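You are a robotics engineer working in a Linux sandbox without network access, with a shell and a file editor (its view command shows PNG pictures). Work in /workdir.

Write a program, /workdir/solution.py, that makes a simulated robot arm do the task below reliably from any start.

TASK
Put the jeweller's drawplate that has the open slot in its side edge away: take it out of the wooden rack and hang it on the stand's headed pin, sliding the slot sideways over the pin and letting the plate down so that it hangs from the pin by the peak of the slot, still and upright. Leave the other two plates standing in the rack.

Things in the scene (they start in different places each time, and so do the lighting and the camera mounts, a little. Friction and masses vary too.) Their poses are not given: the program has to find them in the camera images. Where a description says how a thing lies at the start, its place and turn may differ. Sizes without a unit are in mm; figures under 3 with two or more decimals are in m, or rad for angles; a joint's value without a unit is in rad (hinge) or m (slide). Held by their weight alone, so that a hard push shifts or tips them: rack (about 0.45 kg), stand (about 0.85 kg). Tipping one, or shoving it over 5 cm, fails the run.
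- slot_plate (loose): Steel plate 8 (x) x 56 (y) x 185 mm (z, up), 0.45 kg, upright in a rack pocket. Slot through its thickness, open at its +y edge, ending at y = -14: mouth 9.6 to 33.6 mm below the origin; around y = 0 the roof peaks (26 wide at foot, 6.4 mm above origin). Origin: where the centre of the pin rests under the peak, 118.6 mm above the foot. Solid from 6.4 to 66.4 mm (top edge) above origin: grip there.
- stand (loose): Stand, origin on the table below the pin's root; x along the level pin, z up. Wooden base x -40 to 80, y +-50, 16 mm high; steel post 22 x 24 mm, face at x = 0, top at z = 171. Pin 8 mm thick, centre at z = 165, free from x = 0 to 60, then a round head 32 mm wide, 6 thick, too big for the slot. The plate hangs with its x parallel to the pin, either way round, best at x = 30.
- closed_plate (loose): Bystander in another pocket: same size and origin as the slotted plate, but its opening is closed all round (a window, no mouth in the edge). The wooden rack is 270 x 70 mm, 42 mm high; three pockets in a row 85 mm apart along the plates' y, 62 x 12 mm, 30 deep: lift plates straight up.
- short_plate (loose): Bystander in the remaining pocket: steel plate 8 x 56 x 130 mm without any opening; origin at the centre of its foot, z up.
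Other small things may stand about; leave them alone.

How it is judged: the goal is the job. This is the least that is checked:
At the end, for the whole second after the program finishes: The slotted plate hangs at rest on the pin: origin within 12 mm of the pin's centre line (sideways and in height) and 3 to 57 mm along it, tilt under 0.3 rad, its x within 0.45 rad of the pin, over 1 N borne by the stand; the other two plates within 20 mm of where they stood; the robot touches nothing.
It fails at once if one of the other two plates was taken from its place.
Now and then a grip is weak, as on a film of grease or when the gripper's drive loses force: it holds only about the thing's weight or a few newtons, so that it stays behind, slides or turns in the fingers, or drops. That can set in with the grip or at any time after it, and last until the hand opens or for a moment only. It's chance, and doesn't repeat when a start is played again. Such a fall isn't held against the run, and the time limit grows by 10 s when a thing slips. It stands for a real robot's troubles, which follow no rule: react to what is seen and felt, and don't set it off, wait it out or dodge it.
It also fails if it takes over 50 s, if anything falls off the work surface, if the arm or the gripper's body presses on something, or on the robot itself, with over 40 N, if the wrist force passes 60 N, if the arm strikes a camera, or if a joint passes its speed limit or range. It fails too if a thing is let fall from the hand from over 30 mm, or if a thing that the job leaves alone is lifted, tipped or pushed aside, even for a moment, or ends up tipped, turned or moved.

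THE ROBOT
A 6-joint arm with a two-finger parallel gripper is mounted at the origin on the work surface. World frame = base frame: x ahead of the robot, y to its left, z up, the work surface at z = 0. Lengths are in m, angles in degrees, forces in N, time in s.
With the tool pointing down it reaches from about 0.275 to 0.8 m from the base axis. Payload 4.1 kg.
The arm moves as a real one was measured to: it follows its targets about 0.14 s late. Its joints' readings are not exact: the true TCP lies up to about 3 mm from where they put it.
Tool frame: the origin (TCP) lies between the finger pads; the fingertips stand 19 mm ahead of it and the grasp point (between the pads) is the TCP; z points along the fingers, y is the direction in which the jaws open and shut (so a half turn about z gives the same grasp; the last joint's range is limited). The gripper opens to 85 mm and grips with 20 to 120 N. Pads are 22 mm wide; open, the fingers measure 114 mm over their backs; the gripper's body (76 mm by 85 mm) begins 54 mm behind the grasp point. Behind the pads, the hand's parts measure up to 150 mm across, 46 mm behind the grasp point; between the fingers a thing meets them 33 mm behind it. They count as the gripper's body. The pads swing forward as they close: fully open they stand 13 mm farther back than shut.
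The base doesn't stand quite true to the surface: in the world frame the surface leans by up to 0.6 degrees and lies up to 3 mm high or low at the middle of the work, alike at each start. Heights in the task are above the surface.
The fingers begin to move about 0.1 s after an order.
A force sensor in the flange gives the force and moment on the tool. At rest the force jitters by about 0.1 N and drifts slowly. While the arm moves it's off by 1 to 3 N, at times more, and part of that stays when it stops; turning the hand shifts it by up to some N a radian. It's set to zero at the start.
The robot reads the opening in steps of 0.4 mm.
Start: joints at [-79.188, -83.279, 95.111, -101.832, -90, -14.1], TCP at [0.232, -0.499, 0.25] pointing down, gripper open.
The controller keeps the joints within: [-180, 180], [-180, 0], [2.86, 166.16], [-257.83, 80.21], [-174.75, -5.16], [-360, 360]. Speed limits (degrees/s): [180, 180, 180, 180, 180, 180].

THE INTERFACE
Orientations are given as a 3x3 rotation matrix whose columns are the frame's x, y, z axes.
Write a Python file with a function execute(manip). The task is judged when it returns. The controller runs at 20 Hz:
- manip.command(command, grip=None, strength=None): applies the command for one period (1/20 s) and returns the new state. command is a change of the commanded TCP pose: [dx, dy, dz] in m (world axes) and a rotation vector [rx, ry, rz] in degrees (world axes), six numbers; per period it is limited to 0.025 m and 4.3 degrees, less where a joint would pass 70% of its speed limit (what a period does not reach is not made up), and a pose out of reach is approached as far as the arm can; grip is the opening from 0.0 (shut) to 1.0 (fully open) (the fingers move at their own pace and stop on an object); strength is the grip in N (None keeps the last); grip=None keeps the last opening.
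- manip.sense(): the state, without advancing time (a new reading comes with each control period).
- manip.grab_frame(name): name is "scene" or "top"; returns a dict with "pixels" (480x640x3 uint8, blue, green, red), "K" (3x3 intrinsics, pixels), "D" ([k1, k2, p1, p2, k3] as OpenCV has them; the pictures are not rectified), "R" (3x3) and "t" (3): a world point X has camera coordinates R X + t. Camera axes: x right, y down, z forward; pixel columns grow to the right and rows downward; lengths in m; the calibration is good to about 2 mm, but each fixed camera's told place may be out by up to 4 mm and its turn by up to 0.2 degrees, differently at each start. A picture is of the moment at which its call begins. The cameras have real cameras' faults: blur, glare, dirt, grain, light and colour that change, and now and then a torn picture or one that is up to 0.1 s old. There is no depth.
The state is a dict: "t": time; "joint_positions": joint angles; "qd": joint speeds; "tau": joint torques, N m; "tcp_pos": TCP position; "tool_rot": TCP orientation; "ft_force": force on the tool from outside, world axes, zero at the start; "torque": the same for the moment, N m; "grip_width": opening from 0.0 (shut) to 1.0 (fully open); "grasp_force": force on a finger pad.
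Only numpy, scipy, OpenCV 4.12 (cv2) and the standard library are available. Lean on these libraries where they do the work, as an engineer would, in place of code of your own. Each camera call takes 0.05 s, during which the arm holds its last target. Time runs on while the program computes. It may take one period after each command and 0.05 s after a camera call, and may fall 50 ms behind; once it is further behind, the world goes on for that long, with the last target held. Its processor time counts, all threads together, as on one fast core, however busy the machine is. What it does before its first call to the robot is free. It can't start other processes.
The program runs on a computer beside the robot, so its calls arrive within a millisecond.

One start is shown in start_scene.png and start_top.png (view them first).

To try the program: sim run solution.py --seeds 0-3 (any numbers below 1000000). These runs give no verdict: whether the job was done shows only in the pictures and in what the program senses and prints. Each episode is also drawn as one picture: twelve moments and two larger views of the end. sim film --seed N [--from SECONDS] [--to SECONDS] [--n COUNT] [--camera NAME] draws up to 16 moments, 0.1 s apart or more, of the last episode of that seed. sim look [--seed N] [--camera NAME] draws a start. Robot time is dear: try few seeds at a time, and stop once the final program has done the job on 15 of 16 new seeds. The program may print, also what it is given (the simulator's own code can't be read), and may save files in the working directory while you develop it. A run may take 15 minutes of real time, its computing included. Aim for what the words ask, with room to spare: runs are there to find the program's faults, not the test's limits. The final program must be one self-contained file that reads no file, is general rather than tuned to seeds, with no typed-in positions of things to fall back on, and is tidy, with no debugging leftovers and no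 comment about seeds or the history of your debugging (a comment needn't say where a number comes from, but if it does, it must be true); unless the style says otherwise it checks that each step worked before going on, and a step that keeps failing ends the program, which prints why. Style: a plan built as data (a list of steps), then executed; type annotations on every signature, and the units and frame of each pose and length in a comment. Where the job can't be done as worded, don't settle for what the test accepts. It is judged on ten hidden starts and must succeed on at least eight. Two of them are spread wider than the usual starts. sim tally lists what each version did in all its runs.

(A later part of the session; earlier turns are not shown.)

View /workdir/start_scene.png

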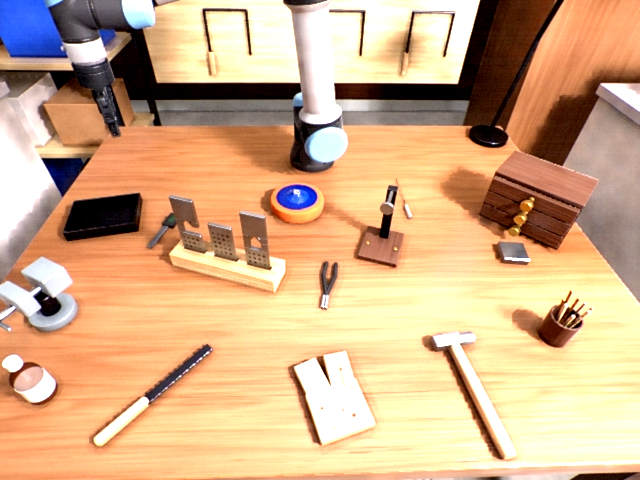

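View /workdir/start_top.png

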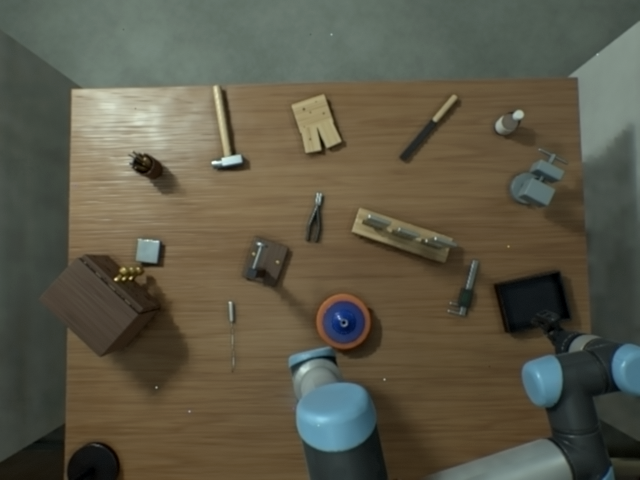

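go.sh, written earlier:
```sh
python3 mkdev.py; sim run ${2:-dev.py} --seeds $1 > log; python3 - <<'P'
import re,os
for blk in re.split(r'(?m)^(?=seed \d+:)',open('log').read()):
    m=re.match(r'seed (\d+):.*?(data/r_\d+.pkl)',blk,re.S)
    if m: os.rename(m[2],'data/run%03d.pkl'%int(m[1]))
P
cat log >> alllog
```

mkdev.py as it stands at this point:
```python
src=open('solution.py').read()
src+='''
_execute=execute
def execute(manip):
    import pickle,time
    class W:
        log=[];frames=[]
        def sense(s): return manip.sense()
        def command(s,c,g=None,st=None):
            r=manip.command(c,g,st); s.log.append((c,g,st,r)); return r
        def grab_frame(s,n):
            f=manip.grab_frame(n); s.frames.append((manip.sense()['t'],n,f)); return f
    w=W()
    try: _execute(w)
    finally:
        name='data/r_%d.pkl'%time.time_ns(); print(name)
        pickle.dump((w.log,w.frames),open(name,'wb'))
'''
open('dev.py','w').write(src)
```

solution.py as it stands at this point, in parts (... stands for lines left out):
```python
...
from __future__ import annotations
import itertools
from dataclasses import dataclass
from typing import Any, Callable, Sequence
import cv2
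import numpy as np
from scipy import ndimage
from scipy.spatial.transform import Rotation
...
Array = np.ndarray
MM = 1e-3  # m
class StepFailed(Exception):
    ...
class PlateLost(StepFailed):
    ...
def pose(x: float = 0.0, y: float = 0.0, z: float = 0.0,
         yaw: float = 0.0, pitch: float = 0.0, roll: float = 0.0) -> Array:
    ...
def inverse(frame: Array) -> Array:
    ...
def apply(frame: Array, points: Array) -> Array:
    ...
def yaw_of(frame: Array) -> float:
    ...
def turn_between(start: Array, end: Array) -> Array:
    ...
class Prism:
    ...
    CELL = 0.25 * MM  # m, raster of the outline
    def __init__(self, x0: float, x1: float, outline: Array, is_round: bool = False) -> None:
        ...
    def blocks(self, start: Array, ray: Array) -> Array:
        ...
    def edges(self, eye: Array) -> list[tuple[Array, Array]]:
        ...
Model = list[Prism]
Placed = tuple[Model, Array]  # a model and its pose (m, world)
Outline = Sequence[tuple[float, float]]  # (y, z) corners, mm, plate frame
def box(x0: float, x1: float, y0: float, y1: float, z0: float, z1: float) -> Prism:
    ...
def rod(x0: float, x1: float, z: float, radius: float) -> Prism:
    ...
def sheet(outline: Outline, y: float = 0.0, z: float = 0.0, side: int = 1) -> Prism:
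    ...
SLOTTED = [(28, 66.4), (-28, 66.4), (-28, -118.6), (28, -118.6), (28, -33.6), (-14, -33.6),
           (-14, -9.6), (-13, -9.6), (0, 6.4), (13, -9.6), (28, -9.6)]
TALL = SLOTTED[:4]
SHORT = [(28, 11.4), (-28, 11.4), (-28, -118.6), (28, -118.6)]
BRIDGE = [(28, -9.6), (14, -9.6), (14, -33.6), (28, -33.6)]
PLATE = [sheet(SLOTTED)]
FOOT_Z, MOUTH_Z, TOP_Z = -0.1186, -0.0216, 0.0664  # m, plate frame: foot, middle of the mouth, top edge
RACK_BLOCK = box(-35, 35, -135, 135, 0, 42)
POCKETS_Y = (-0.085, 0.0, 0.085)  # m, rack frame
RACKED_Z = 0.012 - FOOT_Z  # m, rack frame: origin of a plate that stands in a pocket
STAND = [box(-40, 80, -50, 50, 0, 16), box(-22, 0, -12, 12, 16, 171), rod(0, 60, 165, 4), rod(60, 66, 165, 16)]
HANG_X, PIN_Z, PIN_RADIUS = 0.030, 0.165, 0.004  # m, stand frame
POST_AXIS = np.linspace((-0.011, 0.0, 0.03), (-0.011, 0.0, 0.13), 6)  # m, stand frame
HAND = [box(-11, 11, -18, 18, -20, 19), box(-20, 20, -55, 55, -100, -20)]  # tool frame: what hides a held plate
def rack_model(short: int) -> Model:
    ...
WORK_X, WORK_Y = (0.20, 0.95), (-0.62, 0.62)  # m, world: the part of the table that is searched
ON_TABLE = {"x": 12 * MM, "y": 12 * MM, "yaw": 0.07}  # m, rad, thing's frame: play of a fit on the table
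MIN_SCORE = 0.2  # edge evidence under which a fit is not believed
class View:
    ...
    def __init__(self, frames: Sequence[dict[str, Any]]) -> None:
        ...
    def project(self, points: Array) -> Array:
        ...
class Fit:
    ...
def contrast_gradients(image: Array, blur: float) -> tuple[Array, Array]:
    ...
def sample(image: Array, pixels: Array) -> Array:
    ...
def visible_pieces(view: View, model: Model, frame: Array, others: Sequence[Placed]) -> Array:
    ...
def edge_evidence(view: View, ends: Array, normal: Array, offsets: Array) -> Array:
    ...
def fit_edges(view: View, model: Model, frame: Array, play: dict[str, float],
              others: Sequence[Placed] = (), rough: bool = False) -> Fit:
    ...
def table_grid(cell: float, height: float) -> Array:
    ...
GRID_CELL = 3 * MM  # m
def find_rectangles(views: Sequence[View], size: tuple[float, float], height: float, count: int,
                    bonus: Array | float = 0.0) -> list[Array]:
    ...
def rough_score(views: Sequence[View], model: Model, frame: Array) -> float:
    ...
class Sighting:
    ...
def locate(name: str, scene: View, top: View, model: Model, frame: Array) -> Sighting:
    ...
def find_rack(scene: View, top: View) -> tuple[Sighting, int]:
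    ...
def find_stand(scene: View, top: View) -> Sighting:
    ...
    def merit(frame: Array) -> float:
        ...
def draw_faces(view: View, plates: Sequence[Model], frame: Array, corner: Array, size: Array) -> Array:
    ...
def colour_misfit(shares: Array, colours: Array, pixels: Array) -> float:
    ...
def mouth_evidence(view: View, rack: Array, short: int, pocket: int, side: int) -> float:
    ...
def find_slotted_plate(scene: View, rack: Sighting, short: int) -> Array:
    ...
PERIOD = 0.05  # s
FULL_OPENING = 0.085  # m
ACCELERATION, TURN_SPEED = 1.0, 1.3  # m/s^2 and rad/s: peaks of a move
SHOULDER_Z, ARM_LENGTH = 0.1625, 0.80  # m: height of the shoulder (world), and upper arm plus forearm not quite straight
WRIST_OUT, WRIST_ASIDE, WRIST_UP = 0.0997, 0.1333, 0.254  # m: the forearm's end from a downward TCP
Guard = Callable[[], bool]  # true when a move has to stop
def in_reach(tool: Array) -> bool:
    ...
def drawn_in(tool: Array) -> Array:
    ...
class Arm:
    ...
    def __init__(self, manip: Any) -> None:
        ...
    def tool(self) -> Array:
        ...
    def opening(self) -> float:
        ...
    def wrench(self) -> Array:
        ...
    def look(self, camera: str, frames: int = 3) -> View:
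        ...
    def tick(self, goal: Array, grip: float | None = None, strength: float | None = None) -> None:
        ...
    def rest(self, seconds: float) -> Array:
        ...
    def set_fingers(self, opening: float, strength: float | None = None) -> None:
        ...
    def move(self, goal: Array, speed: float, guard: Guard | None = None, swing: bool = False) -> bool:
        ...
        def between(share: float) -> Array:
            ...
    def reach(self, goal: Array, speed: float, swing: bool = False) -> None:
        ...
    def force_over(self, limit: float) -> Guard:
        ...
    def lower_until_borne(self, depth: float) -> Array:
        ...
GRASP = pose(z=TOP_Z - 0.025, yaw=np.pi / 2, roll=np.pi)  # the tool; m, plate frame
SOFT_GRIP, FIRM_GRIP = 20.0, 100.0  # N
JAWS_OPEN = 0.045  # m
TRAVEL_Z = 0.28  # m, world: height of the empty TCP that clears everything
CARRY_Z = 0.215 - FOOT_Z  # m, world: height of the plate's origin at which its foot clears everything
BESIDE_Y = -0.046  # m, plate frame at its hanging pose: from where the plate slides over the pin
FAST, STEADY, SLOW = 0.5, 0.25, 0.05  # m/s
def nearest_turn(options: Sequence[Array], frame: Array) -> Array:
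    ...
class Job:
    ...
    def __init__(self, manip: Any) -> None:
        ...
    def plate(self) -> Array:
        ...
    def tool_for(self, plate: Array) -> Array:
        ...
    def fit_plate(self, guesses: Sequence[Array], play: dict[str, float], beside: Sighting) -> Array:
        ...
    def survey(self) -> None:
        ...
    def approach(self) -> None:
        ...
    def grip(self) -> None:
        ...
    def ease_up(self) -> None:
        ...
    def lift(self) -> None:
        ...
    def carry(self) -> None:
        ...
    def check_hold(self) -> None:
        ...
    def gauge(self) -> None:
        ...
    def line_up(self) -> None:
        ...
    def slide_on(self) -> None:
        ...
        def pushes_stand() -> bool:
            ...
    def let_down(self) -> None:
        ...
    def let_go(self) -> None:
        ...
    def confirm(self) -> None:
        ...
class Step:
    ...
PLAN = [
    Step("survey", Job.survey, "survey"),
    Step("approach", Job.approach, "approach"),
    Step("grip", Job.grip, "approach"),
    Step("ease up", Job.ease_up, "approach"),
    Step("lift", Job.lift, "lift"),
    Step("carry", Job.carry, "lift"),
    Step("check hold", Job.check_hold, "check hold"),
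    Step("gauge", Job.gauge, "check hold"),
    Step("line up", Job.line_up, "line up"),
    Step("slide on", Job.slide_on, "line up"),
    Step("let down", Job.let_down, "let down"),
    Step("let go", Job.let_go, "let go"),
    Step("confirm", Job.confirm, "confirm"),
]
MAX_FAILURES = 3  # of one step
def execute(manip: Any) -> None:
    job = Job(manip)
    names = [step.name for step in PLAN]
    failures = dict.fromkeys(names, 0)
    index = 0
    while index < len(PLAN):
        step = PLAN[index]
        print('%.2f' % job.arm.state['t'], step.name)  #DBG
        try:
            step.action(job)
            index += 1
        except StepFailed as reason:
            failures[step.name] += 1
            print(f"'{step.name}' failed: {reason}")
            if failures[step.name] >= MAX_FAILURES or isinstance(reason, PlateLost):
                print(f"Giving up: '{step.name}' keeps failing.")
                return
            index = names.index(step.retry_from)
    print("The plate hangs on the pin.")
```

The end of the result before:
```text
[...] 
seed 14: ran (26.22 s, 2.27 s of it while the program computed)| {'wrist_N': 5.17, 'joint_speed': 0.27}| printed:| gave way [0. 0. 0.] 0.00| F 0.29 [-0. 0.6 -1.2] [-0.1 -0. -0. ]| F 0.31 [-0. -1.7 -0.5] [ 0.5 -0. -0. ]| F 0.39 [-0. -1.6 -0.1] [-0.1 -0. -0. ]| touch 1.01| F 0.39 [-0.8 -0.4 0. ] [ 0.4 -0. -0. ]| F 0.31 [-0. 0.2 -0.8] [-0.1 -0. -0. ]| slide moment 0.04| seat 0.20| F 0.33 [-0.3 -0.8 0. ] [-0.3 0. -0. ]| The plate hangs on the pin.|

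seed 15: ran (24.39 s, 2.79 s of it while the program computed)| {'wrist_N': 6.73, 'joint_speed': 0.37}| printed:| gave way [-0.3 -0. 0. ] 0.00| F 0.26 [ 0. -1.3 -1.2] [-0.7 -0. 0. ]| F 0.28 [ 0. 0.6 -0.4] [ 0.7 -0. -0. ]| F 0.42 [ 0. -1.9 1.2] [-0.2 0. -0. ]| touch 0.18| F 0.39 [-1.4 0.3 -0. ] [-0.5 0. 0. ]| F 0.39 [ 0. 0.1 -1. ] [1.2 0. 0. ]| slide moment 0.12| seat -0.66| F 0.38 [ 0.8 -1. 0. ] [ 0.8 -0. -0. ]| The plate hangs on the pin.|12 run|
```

```bash
cd /workdir; sim tally; cat > t6.py <<'E'
import pickle,glob,numpy as np,sys
for f in sorted(glob.glob('data/run*.pkl')):
    log,fr=pickle.load(open(f,'rb'))
    st=None;R=[]
    for c,g,s,r in log:
        st=s or st
        if st==100: R.append((r['t'],r['grasp_force'],r['grip_width']*85,*r['ft_force']))
    R=np.array(R)[3:]
    print(f,R[:,1].min().round(),R[:,1].max().round(),R[:,2].min().round(1),R[:,2].max().round(1),R[0,3:].round(1))
E
python3 t6.py
```

```text
version 1, cap.py: 4 runs, on seeds 0-3; peak wrist force 0 N, highest fall 0 mm, largest shift of a thing to be left alone 0 mm
version 2, cap.py: 24 runs, on seeds 4-27; peak wrist force 0 N, highest fall 0 mm, largest shift of a thing to be left alone 0 mm
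version 3, exp1.py: 1 runs, on seeds 1; peak wrist force 7 N, highest fall 0 mm, largest shift of a thing to be left alone 0 mm
version 4, dev.py: 16 runs, on seeds 0-15; peak wrist force 7 N, highest fall 0 mm, largest shift of a thing to be left alone 3 mm
The program as it stands hasn't run.
data/run000.pkl 34.0 102.0 6.6 7.7 [ 4.1 -1.4  0.6]
data/run001.pkl 98.0 99.0 6.6 6.6 [-0.8 -0.2  1.7]
data/run002.pkl 97.0 99.0 6.6 6.6 [-2.7 -1.1  1.9]
data/run003.pkl 98.0 99.0 6.6 6.6 [ 0.6 -0.5  0.4]
data/run004.pkl 97.0 99.0 6.6 7.0 [-0.1  3.3  1.9]
data/run005.pkl 98.0 99.0 6.6 6.6 [ 3.6 -0.3  2.1]
data/run006.pkl 97.0 99.0 6.6 6.6 [ 2.  -2.4  1.5]
data/run007.pkl 97.0 99.0 6.6 7.0 [ 0.4 -1.7  1.7]
data/run008.pkl 98.0 99.0 6.6 6.6 [-2.   2.5  1.3]
data/run009.pkl 11.0 103.0 6.6 7.7 [-1.8 -2.7 -0.4]
data/run010.pkl 97.0 99.0 6.6 7.0 [1.2 1.5 2.4]
data/run011.pkl 20.0 102.0 6.6 7.7 [-0.7  0.3  0.5]
data/run012.pkl 97.0 99.0 6.6 7.0 [-1.5  1.   2.7]
data/run013.pkl 13.0 102.0 6.6 7.7 [0.8 1.1 0.8]
data/run014.pkl 98.0 99.0 6.6 6.6 [-0.3  0.7  1.8]
data/run015.pkl 98.0 99.0 6.6 6.6 [ 1.  -0.8  1.9]
```

```bash
cd /workdir; python3 - <<'E'
import pickle,numpy as np
for n in (0,9,11,13):
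    log,fr=pickle.load(open('data/run%03d.pkl'%n,'rb'));print(n);st=None;k=0
    for c,g,s,r in log:
        if s==100:k=0
        st=s or st;k+=1
        if st==100 and (r['grasp_force']<95 or k<20): print('  %.2f z%.1f F%.0f w%.1f'%(r['t'],r['tcp_pos'][2]*1e3,r['grasp_force'],r['grip_width']*85),r['ft_force'].round(1))
E
```

```text
0
  6.61 z172.1 F34 w7.7 [ 4.3 -1.2  0.1]
  6.66 z172.0 F34 w7.7 [ 4.  -1.2  0.5]
  6.71 z172.1 F34 w7.7 [ 3.8 -1.4  0.1]
  6.76 z172.1 F34 w7.7 [ 4.1 -1.4  0.6]
  6.81 z172.0 F34 w7.7 [ 4.3 -1.6  0.3]
  7.01 z172.1 F34 w7.7 [ 4.3 -1.7 -0.1]
  7.06 z172.2 F34 w7.7 [ 4.  -1.5 -3.4]
  7.11 z173.0 F34 w7.7 [ 3.8 -1.1 -3.5]
  7.16 z175.0 F101 w6.6 [ 4.1 -0.9 -4.7]
  7.21 z177.9 F101 w6.6 [ 3.6 -1.5 -5.6]
  7.26 z181.5 F101 w6.6 [ 3.6 -1.2 -5.5]
  7.31 z185.1 F101 w6.6 [ 4.2 -1.8 -4.8]
  7.36 z188.0 F101 w6.6 [ 4.1 -1.8 -4.1]
  7.41 z189.8 F101 w6.6 [ 3.6 -1.6 -4.3]
  7.46 z190.8 F101 w6.6 [ 3.9 -1.7 -4.9]
  7.51 z191.2 F101 w6.6 [ 4.  -1.4 -5.3]
  7.56 z191.4 F101 w6.6 [ 4.5 -1.6 -5.1]
  7.76 z191.6 F101 w6.6 [ 4.5 -1.3 -5.5]
  7.81 z191.8 F101 w6.6 [ 4.6 -1.5 -6. ]
9
  7.52 z172.0 F11 w7.7 [-1.8 -2.9 -0.4]
  7.57 z172.0 F11 w7.7 [-1.6 -2.8 -0.2]
  7.62 z172.0 F11 w7.7 [-1.8 -2.7 -0.2]
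  7.67 z172.0 F11 w7.7 [-1.8 -2.7 -0.4]
  7.72 z172.0 F11 w7.7 [-2.  -2.7 -0.3]
  8.01 z172.0 F11 w7.7 [-1.7 -2.6 -0.9]
  8.06 z172.2 F11 w7.7 [-1.4 -2.5 -1.8]
  8.11 z173.1 F11 w7.7 [-2.2 -2.6 -2.1]
  8.16 z175.1 F101 w6.6 [-1.4 -2.  -6.5]
  8.21 z177.9 F101 w6.6 [-1.3 -2.7 -6.6]
  8.26 z181.4 F101 w6.6 [-0.7 -3.2 -5.4]
  8.31 z185.0 F101 w6.6 [-1.7 -2.4 -4.5]
  8.36 z187.9 F101 w6.6 [-2.  -2.3 -5.2]
  8.41 z189.7 F101 w6.6 [-2.1 -2.1 -5.9]
  8.46 z190.7 F101 w6.6 [-1.8 -2.4 -6.1]
  8.51 z191.1 F101 w6.6 [-1.9 -2.5 -5.7]
  8.56 z191.3 F101 w6.6 [-1.9 -2.4 -6.1]
  8.76 z191.5 F101 w6.6 [-2.1 -1.9 -6.2]
  8.81 z191.7 F101 w6.6 [-1.7 -1.9 -6.1]
11
  6.93 z172.0 F22 w7.7 [-0.6  0.1  0.5]
  6.98 z172.0 F22 w7.7 [-0.3  0.2  0.4]
  7.03 z172.0 F22 w7.7 [-0.5  0.3  0.4]
  7.08 z172.0 F22 w7.7 [-0.7  0.3  0.5]
  7.13 z172.0 F22 w7.7 [-1.  -0.   0.6]
  7.41 z172.0 F20 w7.7 [-0.7 -0.2 -0.6]
  7.46 z172.2 F20 w7.7 [-0.4 -0.5 -2. ]
  7.51 z173.1 F20 w7.7 [-0.7  0.5 -2.2]
  7.56 z175.1 F100 w6.6 [-0.8  0.2 -5.4]
  7.61 z178.0 F100 w6.6 [-1.   0.4 -5.7]
  7.66 z181.6 F100 w6.6 [-0.7  1.3 -3.9]
  7.71 z185.2 F100 w6.6 [-1.1  0.5 -3.6]
  7.76 z188.0 F100 w6.6 [-1.4 -0.2 -3. ]
  7.81 z189.9 F100 w6.6 [-0.2  0.2 -3.7]
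  7.86 z190.8 F100 w6.6 [-0.3  0.5 -4.7]
  7.91 z191.3 F100 w6.6 [-0.8  0.1 -4.5]
  7.96 z191.5 F100 w6.6 [-0.7  0.6 -4.9]
  8.16 z191.7 F100 w6.6 [ 0.1  0.2 -4.5]
  8.21 z191.9 F100 w6.6 [-0.1  0.1 -5.1]
13
  9.75 z172.0 F13 w7.7 [0.8 1.  1.1]
  9.80 z172.0 F13 w7.7 [0.5 0.7 1.2]
  9.85 z172.0 F13 w7.7 [0.6 0.7 0.9]
  9.90 z172.0 F13 w7.7 [0.8 1.1 0.8]
  9.95 z172.0 F13 w7.7 [0.8 1.2 0.8]
  10.24 z172.0 F13 w7.7 [0.9 1.  0.6]
  10.29 z172.2 F13 w7.7 [ 0.8  1.2 -1. ]
  10.34 z173.0 F13 w7.7 [ 0.6  1.1 -0.8]
  10.39 z175.0 F101 w6.6 [ 1.   0.7 -5.2]
  10.44 z177.7 F101 w6.6 [ 1.   1.6 -5.5]
  10.49 z181.3 F101 w6.6 [ 1.2  0.6 -4.1]
  10.54 z184.9 F101 w6.6 [-0.   1.2 -3.4]
  10.59 z187.8 F101 w6.6 [ 1.   0.3 -3.8]
  10.64 z189.7 F101 w6.6 [ 1.3  1.  -4.5]
  10.69 z190.6 F101 w6.6 [ 1.3  1.3 -4.6]
  10.74 z191.0 F101 w6.6 [ 1.   1.5 -5.4]
  10.79 z191.2 F101 w6.6 [ 1.1  1.4 -5.7]
  10.99 z191.4 F101 w6.6 [ 1.3  1.4 -5.3]
  11.04 z191.6 F101 w6.6 [ 1.1  2.1 -6. ]
```

```bash
cd /workdir; python3 - <<'E'
import pickle,numpy as np
for n in range(16):
    log,fr=pickle.load(open('data/run%03d.pkl'%n,'rb'))
    i=[k for k,l in enumerate(log) if l[2]==20][0]
    print(n,' '.join('%.0f'%l[3]['grasp_force'] for l in log[i+5:i+32]))
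    print('     ',' '.join('%.1f'%((l[3]['ft_force']-log[i][3]['ft_force'])@l[3]['tool_rot'][:,1]) for l in log[i+5:i+42:2]))
E
```

```text
0 0 0 27 27 27 27 27 27 27 27 27 27 27 27 34 34 34 34 34 34 34 34 101 101 101 101 101
      0.3 0.8 0.2 0.2 0.3 0.0 0.3 -0.1 0.4 -0.1 0.2 0.1 0.6 0.0 0.3 -0.3 -0.4 0.2 0.7
1 0 0 26 27 27 27 27 27 27 27 27 27 27 27 99 99 99 99 99 99 98 98 98 98 98 98 98
      -0.0 0.5 0.2 -0.1 0.1 -0.0 0.0 0.6 0.1 0.1 0.5 1.2 -0.3 0.6 0.7 0.3 0.6 0.8 -0.3
2 0 0 26 26 26 26 26 26 26 26 26 26 26 26 98 99 99 99 99 98 98 97 97 97 97 97 97
      -0.3 0.4 0.6 0.4 0.3 0.2 0.2 -0.4 -0.1 -0.2 -1.3 -0.9 -0.8 -0.1 -0.6 -0.6 -0.8 -0.6 0.0
3 0 2 27 27 27 27 27 27 27 27 27 27 27 27 99 99 99 99 99 99 98 98 98 98 98 98 98
      -0.6 -0.1 -0.3 -1.0 -0.9 -1.2 -0.9 -0.6 -0.9 -0.7 -0.2 0.1 -1.2 0.2 0.2 -0.1 0.0 -0.1 0.3
4 0 3 21 21 21 21 21 21 21 21 21 21 21 21 98 98 98 98 98 98 97 97 97 97 98 98 98
      0.2 1.0 -0.1 -0.3 -0.5 -0.3 -0.2 0.3 -0.3 -0.6 -0.5 -1.3 -1.3 0.4 0.3 -0.3 -0.7 0.1 0.5
5 0 0 28 28 28 28 28 28 28 28 28 28 28 28 99 99 99 99 99 99 98 98 98 98 98 98 98
      0.3 -0.3 -0.2 -0.3 -0.2 -0.6 -0.2 -0.1 -0.1 -0.1 -0.2 0.8 0.7 0.7 0.5 0.2 -0.0 -0.1 0.6
6 0 0 27 27 27 27 27 27 27 27 27 27 27 27 98 98 98 98 98 98 98 98 98 98 98 98 98
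      -0.2 1.3 0.4 0.5 0.4 0.3 0.6 0.1 0.2 0.5 0.4 0.2 -0.3 -0.4 -0.3 -0.1 0.3 0.0 0.4
7 0 0 21 21 21 21 21 21 21 21 21 21 21 21 98 98 98 98 98 98 97 97 97 97 98 98 98
      -0.7 -1.6 -2.0 -1.6 -0.8 -0.4 -0.4 -0.9 -0.6 -0.6 -0.4 -1.4 -0.9 -1.0 -0.8 -1.1 -1.0 -1.4 -0.7
8 0 0 27 27 27 27 27 27 27 27 27 27 27 27 99 99 99 99 99 99 98 98 98 98 98 98 98
      -0.2 0.3 -0.5 -0.8 -0.8 -0.8 -0.2 0.5 -0.1 0.3 -0.3 0.1 0.7 -0.4 0.6 0.1 -0.0 -0.3 -0.3
9 0 0 27 27 27 27 20 12 11 11 11 11 11 11 11 11 11 11 11 11 11 11 101 101 101 101 101
      0.1 -0.4 -0.5 -0.1 -0.2 -0.0 -0.5 -0.2 -0.1 0.0 -0.4 -0.2 -1.3 0.3 -0.0 0.1 0.0 -1.1 0.3
10 0 0 26 26 26 26 26 26 26 26 26 26 26 26 98 98 98 98 98 98 97 97 97 97 97 97 97
      -0.4 0.7 0.1 0.4 0.2 0.6 0.4 0.0 -0.2 -0.3 -0.6 -0.6 -0.4 0.4 0.1 -0.1 -0.4 0.2 -0.5
11 0 0 22 22 22 22 22 22 22 22 22 22 22 22 22 22 22 22 22 20 20 20 100 100 100 100 100
      -0.3 0.0 0.3 -0.6 -0.8 -0.5 -0.3 -0.7 -0.7 -0.3 -1.0 -0.4 -0.3 0.0 -0.8 -0.5 -1.2 -2.0 -1.0
12 0 0 20 20 20 20 20 20 20 20 20 20 20 20 98 98 98 98 98 98 97 97 97 97 97 97 97
      -0.2 0.2 0.1 0.0 0.4 0.2 -0.1 0.5 0.8 0.6 -0.5 -1.0 -0.9 -0.7 -0.4 -0.4 -0.5 -0.1 -0.3
13 0 0 27 27 27 27 27 18 14 14 13 13 13 13 13 13 13 13 13 13 13 13 101 101 101 101 101
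      -0.5 0.3 0.4 0.1 0.6 0.1 0.1 0.1 0.3 0.1 0.1 -0.1 -0.3 -0.0 -0.4 -0.3 -0.3 -0.5 -0.7
14 0 0 27 27 27 27 27 27 27 27 27 27 27 27 99 99 99 99 99 99 98 98 98 98 98 98 98
      0.1 0.4 0.4 0.4 0.0 0.2 0.2 1.2 0.6 0.5 0.8 0.1 0.7 0.9 0.5 0.7 0.6 -0.2 0.9
15 0 0 27 27 26 26 26 26 26 26 26 26 26 26 99 99 99 99 99 99 98 98 98 98 98 98 98
      0.0 0.2 -0.2 -0.8 -0.9 -0.7 -0.3 0.5 -0.2 -0.1 -0.3 0.4 0.3 0.4 0.6 -0.1 0.1 0.2 0.3
```

```bash
cd /workdir; cat > inj.py <<'E'
# test wrapper: opens the fingers for a moment during a given step
import sys
src=open('dev.py').read()
step,delay=sys.argv[1],sys.argv[2]
src=src.replace("        print('%.2f' % job.arm.state['t'], step.name)  #DBG","        print('%.2f' % job.arm.state['t'], step.name); manip.step=step.name")
src=src.replace("            r=manip.command(c,g,st);","""            if s.step in %r.split(',') and s.n is None: s.n=-np.random.default_rng().integers(*%s)
            if s.n is not None:
                s.n+=1
                if s.n==1: g=0.16; print('INJECT',manip.sense()['t'],manip.sense()['tcp_pos'])
                if s.n==7: g=0.0
            r=manip.command(c,g,st);"""%(step,delay)).replace("log=[];frames=[]","log=[];frames=[];n=None;step=''")
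open('devinj.py','w').write(src)
E
python3 - <<'E'
s=open('solution.py').read()
s=s.replace('''                print(f"Giving up: '{step.name}' keeps failing.")
''','''                print(f"Giving up: '{step.name}' keeps failing.")
                job.arm.reach(pose(z=0.4-job.arm.target[2,3])@job.arm.target,.3);job.arm.reach(pose(0.232,-0.499,.4,yaw=yaw_of(job.arm.target),roll=np.pi),.6,True);job.arm.look('scene',5);job.arm.look('top',5) #TMP
''')
open('solution.py','w').write(s)
E
python3 mkdev.py; python3 inj.py carry "(3,32)"; bash go.sh 16-21 devinj.py; grep -E "^seed|INJ|fail|peaks" log; python3 - <<'E'
import pickle,numpy as np,cv2
T=[]
for n in range(16,22):
    log,fr=pickle.load(open('data/run%03d.pkl'%n,'rb'))
    T.append(np.hstack([fr[-6][2]['pixels'][130:400,100:560],fr[-1][2]['pixels'][90:360,120:580]]))
cv2.imwrite('v.png',np.vstack([np.hstack(T[i:i+2]) for i in (0,2,4)]))
E
```

View /workdir/v.png

```text
seed 16: ran (17.49 s, 2.34 s of it while the program computed)
  peaks (forces smoothed over 0.04 s; joint_speed as a share of its limit): {'wrist_N': 5.94, 'joint_speed': 0.35}
    INJECT 12.8417 [ 0.62183382 -0.02357963  0.37495696]
    'carry' failed: the plate slipped out of the fingers
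    Giving up: 'carry' keeps failing.
seed 17: ran (16.73 s, 2.83 s of it while the program computed)
  peaks (forces smoothed over 0.04 s; joint_speed as a share of its limit): {'wrist_N': 5.14, 'joint_speed': 0.45}
    INJECT 10.525 [ 0.55775782 -0.15779256  0.37503829]
    'carry' failed: the plate slipped out of the fingers
    Giving up: 'carry' keeps failing.
seed 18: ran (19.82 s, 2.42 s of it while the program computed)
  peaks (forces smoothed over 0.04 s; joint_speed as a share of its limit): {'wrist_N': 4.81, 'joint_speed': 0.49}
    'ease up' failed: the plate stayed behind
    INJECT 15.0667 [0.59831341 0.04863143 0.37511522]
    'carry' failed: the plate slipped out of the fingers
    Giving up: 'carry' keeps failing.
seed 19: ran (16.17 s, 2.42 s of it while the program computed)
  peaks (forces smoothed over 0.04 s; joint_speed as a share of its limit): {'wrist_N': 5.63, 'joint_speed': 0.43}
    INJECT 11.275 [0.46609492 0.12474362 0.37503318]
    'carry' failed: the plate slipped out of the fingers
    Giving up: 'carry' keeps failing.
seed 20: stopped at 13.08 s: the program stopped with an error, or used up its computing time (13.08 s, 3.33 s of it while the program computed)
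  peaks (forces smoothed over 0.04 s; joint_speed as a share of its limit): {'wrist_N': 6.12, 'joint_speed': 0.56}
    INJECT 12.0083 [ 0.51395024 -0.15255886  0.37446917]
    'check hold' failed: the plate is not seen where it should be
    'check hold' failed: the plate is not seen where it should be
    'check hold' failed: the plate is not seen where it should be
    Giving up: 'check hold' keeps failing.
seed 21: ran (16.98 s, 1.88 s of it while the program computed)
  peaks (forces smoothed over 0.04 s; joint_speed as a share of its limit): {'wrist_N': 6.35, 'joint_speed': 0.5}
    INJECT 10.5333 [0.6316832  0.0981773  0.37461514]
    'carry' failed: the plate slipped out of the fingers
    Giving up: 'carry' keeps failing.
seed 16 drawn, picture: /workdir/pics/film_51_16.png
seed 17 drawn, picture: /workdir/pics/film_51_17.png
seed 18 drawn, picture: /workdir/pics/film_51_18.png
seed 19 drawn, picture: /workdir/pics/film_51_19.png
seed 20 drawn, picture: /workdir/pics/film_51_20.png
seed 21 drawn, picture: /workdir/pics/film_51_21.png
```

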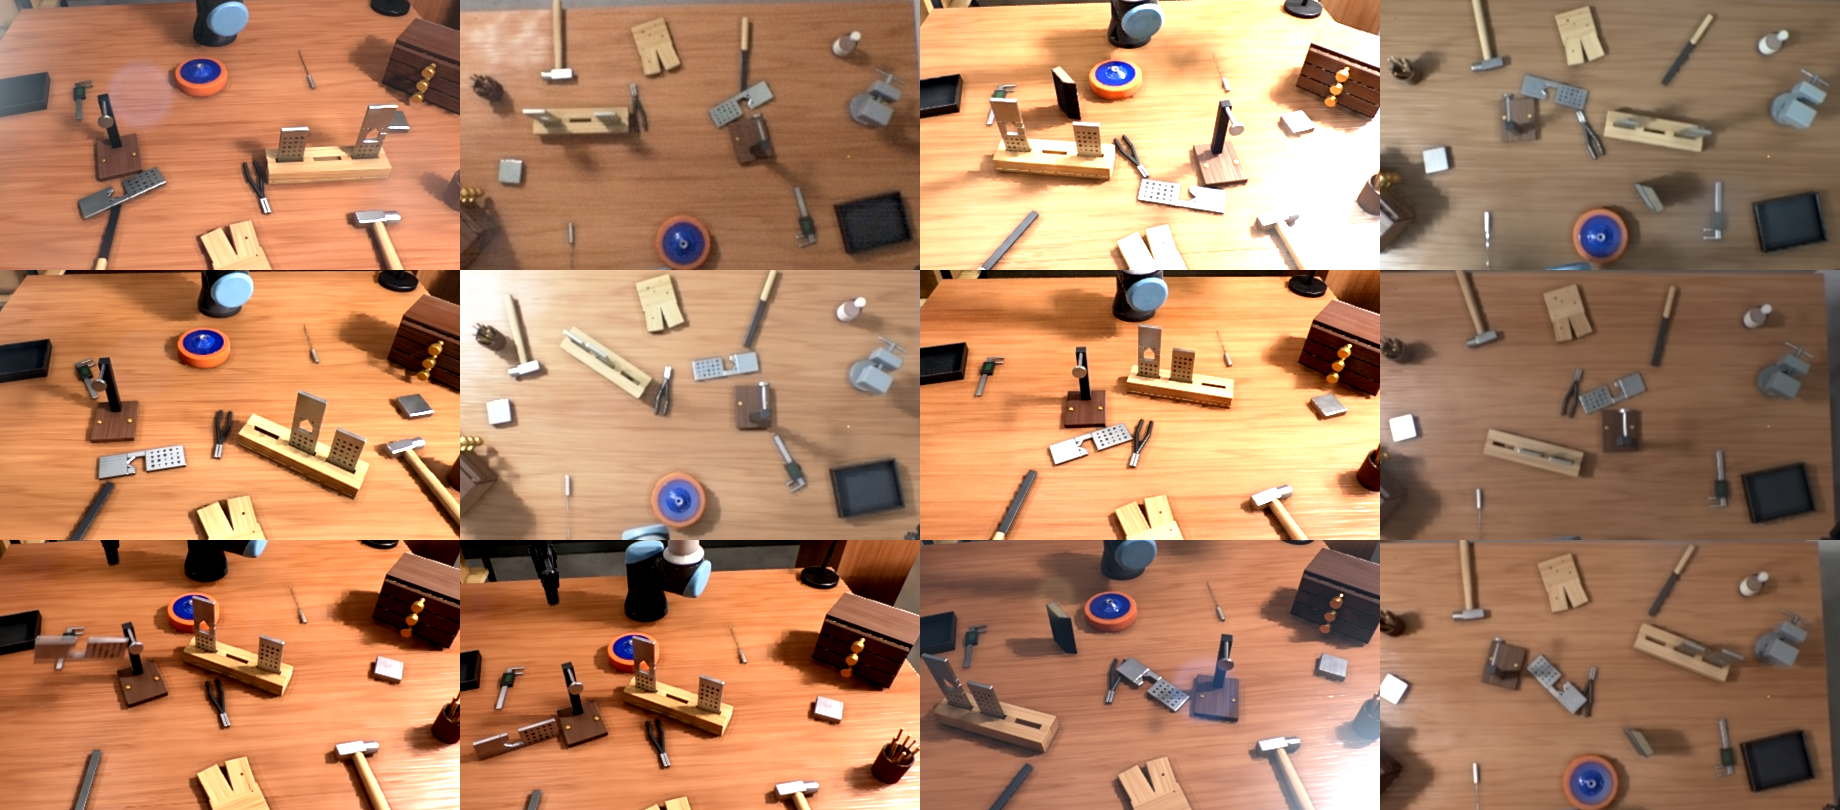

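```bash
cd /workdir; grep -A22 "^seed 18:" log | tail -17; python3 - <<'E'
import pickle,numpy as np
for n in range(16,22):
    log,fr=pickle.load(open('data/run%03d.pkl'%n,'rb'))
    i=[k for k,l in enumerate(log) if l[2]==20][0]
    print(n,' '.join('%.0f'%l[3]['grasp_force'] for l in log[i+5:i+50]))
    if n==18:print('     ',' '.join('%.1f'%((l[3]['ft_force']-log[i][3]['ft_force'])[2]) for l in log[i+5:i+50]))
E
cat > t7.py <<'E'
from solution import *; import pickle,time
for n in (16,17,18,19,21):
    log,fr=pickle.load(open('data/run%03d.pkl'%n,'rb')); F=[f[2] for f in fr]
    old=View(F[:5]),View(F[5:10]); new=View(F[-10:-5]),View(F[-5:])
    rack,short=find_rack(*old); racked=find_slotted_plate(old[0],rack,short); stand=find_stand(*old)
    oth=[(STAND,stand.seen),([RACK_BLOCK],rack.seen)]
    print(n,'pocket old/new',[round(fit_edges(v,PLATE,rack.seen@racked,dict(x=.004,y=.004),oth).score,2) for v in (old[0],new[0])],'pin',round(fit_edges(new[0],PLATE,stand.seen@pose(.03,0,.165),dict(x=.025,y=.008,roll=.1),oth).score,2))
    t=time.time();R=[]
    for k,c in enumerate(find_rectangles(new,(.185,.056),.008,6)):
        for yaw in (0,np.pi):
            for flip in (0,np.pi):
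                f=c@pose(z=.004,yaw=yaw,pitch=np.pi/2)@pose(z=.0261,yaw=flip)
                play=dict(y=.012,z=.012,roll=.07)
                a=[fit_edges(v,PLATE,f,play,oth) for v in new]; b=[fit_edges(v,PLATE,f,play,oth,True) for v in old]
                R.append((a[0].score+a[1].score,k,yaw,flip,a[0].score,a[1].score,b[0].score,b[1].score,*a[1].frame[:2,3]*100,*a[0].frame[:2,3]*100))
    np.set_printoptions(precision=2,suppress=True,linewidth=200);print(np.array(sorted(R)[::-1][:6]),time.time()-t)
E
python3 t7.py | grep -vE "^rack|^mouth|^stand"
```

```text
    stand 0.3802948058286335 0.28754801813776476 0.0012036955417495103
    0.00 approach
    6.88 grip
      gave way [-0.2 -0.1  0. ] 0.007685831381733022
    8.23 ease up
      plate fit 0.37 [0.  1.3 0.8] [ 0.4 -0.  -0. ]
      plate fit 0.40 [-0.  -0.  -5.2] [ 0.4 -0.   0. ]
    'ease up' failed: the plate stayed behind
    9.97 approach
    10.92 grip
      gave way [-0.1 -0.2  0. ] 0.007685831381733022
    12.27 ease up
      plate fit 0.38 [0.  3.3 0.8] [-0.1  0.  -0. ]
      plate fit 0.41 [-0.   0.  -0.8] [-0.1  0.  -0. ]
    13.02 lift
    14.62 carry
    INJECT 15.0667 [0.59831341 0.04863143 0.37511522]
16 0 0 27 27 27 27 27 27 27 27 27 27 27 27 98 98 98 98 98 98 98 97 97 97 97 97 97 97 97 97 97 97 97 97 97 97 97 97 97 97 97 97 97 97 97
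17 0 0 22 22 22 22 22 22 22 22 22 22 22 22 98 98 98 98 98 98 97 97 97 97 97 98 98 98 98 98 98 97 97 97 97 97 97 98 98 98 98 98 98 98 98
18 0 0 27 27 27 27 27 27 27 27 27 27 27 27 99 99 99 99 99 99 98 98 98 39 34 101 101 101 101 101 101 101 101 101 101 101 101 101 101 101 101 101 101 102 102
      -0.3 -0.4 1.0 0.5 0.4 0.3 0.5 0.6 0.4 0.3 0.4 0.3 0.4 0.3 0.2 1.3 0.8 1.1 1.1 0.7 -4.3 -5.2 -5.2 -4.4 -4.2 -5.1 -5.1 -4.7 -4.5 -4.8 -4.8 -4.6 -4.3 -4.1 -4.4 -3.5 -4.0 -3.8 -4.0 -4.0 -4.6 -3.9 -4.6 -0.3 0.3
19 0 2 25 25 25 25 25 25 25 25 25 25 25 25 98 98 98 98 98 98 97 97 97 97 97 98 98 98 98 98 98 98 98 97 97 97 97 97 97 97 97 97 97 97 97
20 0 2 27 27 27 27 27 27 27 27 27 27 27 27 99 99 99 99 99 99 98 98 98 98 98 98 98 98 98 98 98 98 98 98 98 98 97 97 97 97 97 97 97 97 97
21 0 0 27 27 26 26 26 26 26 26 26 26 26 26 99 99 99 99 99 99 98 98 98 98 98 98 98 98 98 98 98 98 98 98 98 98 98 98 98 98 98 98 98 98 98
16 pocket old/new [0.38, 0.07] pin 0.25
[[  0.82   0.     0.     3.14   0.37   0.44   0.11   0.12  65.5  -25.18  65.39 -24.47]
 [  0.78   3.     0.     3.14   0.36   0.42   0.1    0.1   65.46 -25.08  64.87 -24.73]
 [  0.73   2.     0.     3.14   0.31   0.42   0.11   0.11  65.56 -25.29  65.24 -25.46]
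 [  0.73   0.     0.     0.     0.33   0.4    0.12   0.15  65.57 -25.21  65.37 -24.42]
 [  0.71   3.     0.     0.     0.32   0.39   0.12   0.13  65.46 -25.08  64.87 -24.73]
 [  0.71   0.     3.14   0.     0.33   0.37   0.1    0.11  63.09 -20.62  63.01 -19.83]] 2.134564161300659
17 pocket old/new [0.35, 0.14] pin 0.23
[[ 0.82  0.    0.    0.    0.45  0.38  0.15  0.1  65.83 12.09 66.41 11.59]
 [ 0.74  0.    3.14  3.14  0.4   0.33  0.14  0.12 64.62  6.99 65.26  6.52]
 [ 0.73  0.    0.    3.14  0.39  0.34  0.14  0.1  65.82 12.07 66.43 11.59]
 [ 0.69  3.    3.14  3.14  0.36  0.33  0.16  0.12 64.67  7.04 65.38  7.34]
 [ 0.69  3.    0.    0.    0.31  0.38  0.16  0.11 65.84 12.07 66.98 13.79]
 [ 0.67  0.    3.14  0.    0.36  0.31  0.13  0.1  64.64  7.   65.26  6.52]] 2.1821858882904053
18 pocket old/new [0.45, 0.09] pin 0.24
[[  0.9    0.     0.     0.     0.45   0.45   0.18   0.12  64.61 -19.88  64.6  -19.91]
 [  0.9    2.     0.     0.     0.45   0.45   0.19   0.13  64.61 -19.91  64.56 -19.88]
 [  0.82   1.     0.     0.     0.43   0.38   0.14   0.12  64.63 -20.2   64.59 -19.93]
 [  0.81   0.     0.     3.14   0.41   0.4    0.19   0.14  64.61 -19.88  64.55 -19.89]
 [  0.8    2.     0.     3.14   0.41   0.39   0.2    0.14  64.63 -19.91  64.54 -19.88]
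 [  0.78   0.     3.14   3.14   0.38   0.4    0.18   0.12  63.7  -14.64  63.66 -14.75]] 2.248483896255493
19 pocket old/new [0.47, 0.06] pin 0.27
[[  0.84   2.     3.14   3.14   0.37   0.47   0.37   0.42  40.62   4.76  40.72   3.99]
 [  0.84   1.     3.14   3.14   0.39   0.45   0.38   0.4   42.87  13.79  43.02  12.82]
 [  0.83   2.     0.     0.     0.37   0.47   0.36   0.41  41.85   9.77  42.1    9.13]
 [  0.83   1.     0.     0.     0.39   0.44   0.38   0.39  44.11  18.8   44.17  17.89]
 [  0.83   0.     0.     0.     0.46   0.37   0.12   0.11  59.78 -12.9   59.07 -13.33]
 [  0.82   4.     3.14   3.14   0.4    0.43   0.39   0.42  42.36  11.77  42.52  10.59]] 2.2470805644989014
21 pocket old/new [0.4, 0.09] pin 0.25
[[ 0.84  0.    3.14  0.    0.36  0.47  0.07  0.06 51.41  2.88 49.88  2.64]
 [ 0.74  0.    3.14  3.14  0.33  0.42  0.07  0.06 51.41  2.88 49.88  2.64]
 [ 0.71  5.    3.14  0.    0.37  0.34  0.06  0.07 50.7   2.18 49.87  2.64]
 [ 0.7   0.    0.    3.14  0.3   0.4   0.06  0.06 55.07  6.43 54.03  6.31]
 [ 0.68  5.    0.    3.14  0.32  0.36  0.06  0.07 54.73  6.13 53.39  5.74]
 [ 0.67  0.    0.    0.    0.28  0.38  0.06  0.07 55.09  6.49 54.06  6.36]] 2.2559919357299805
```

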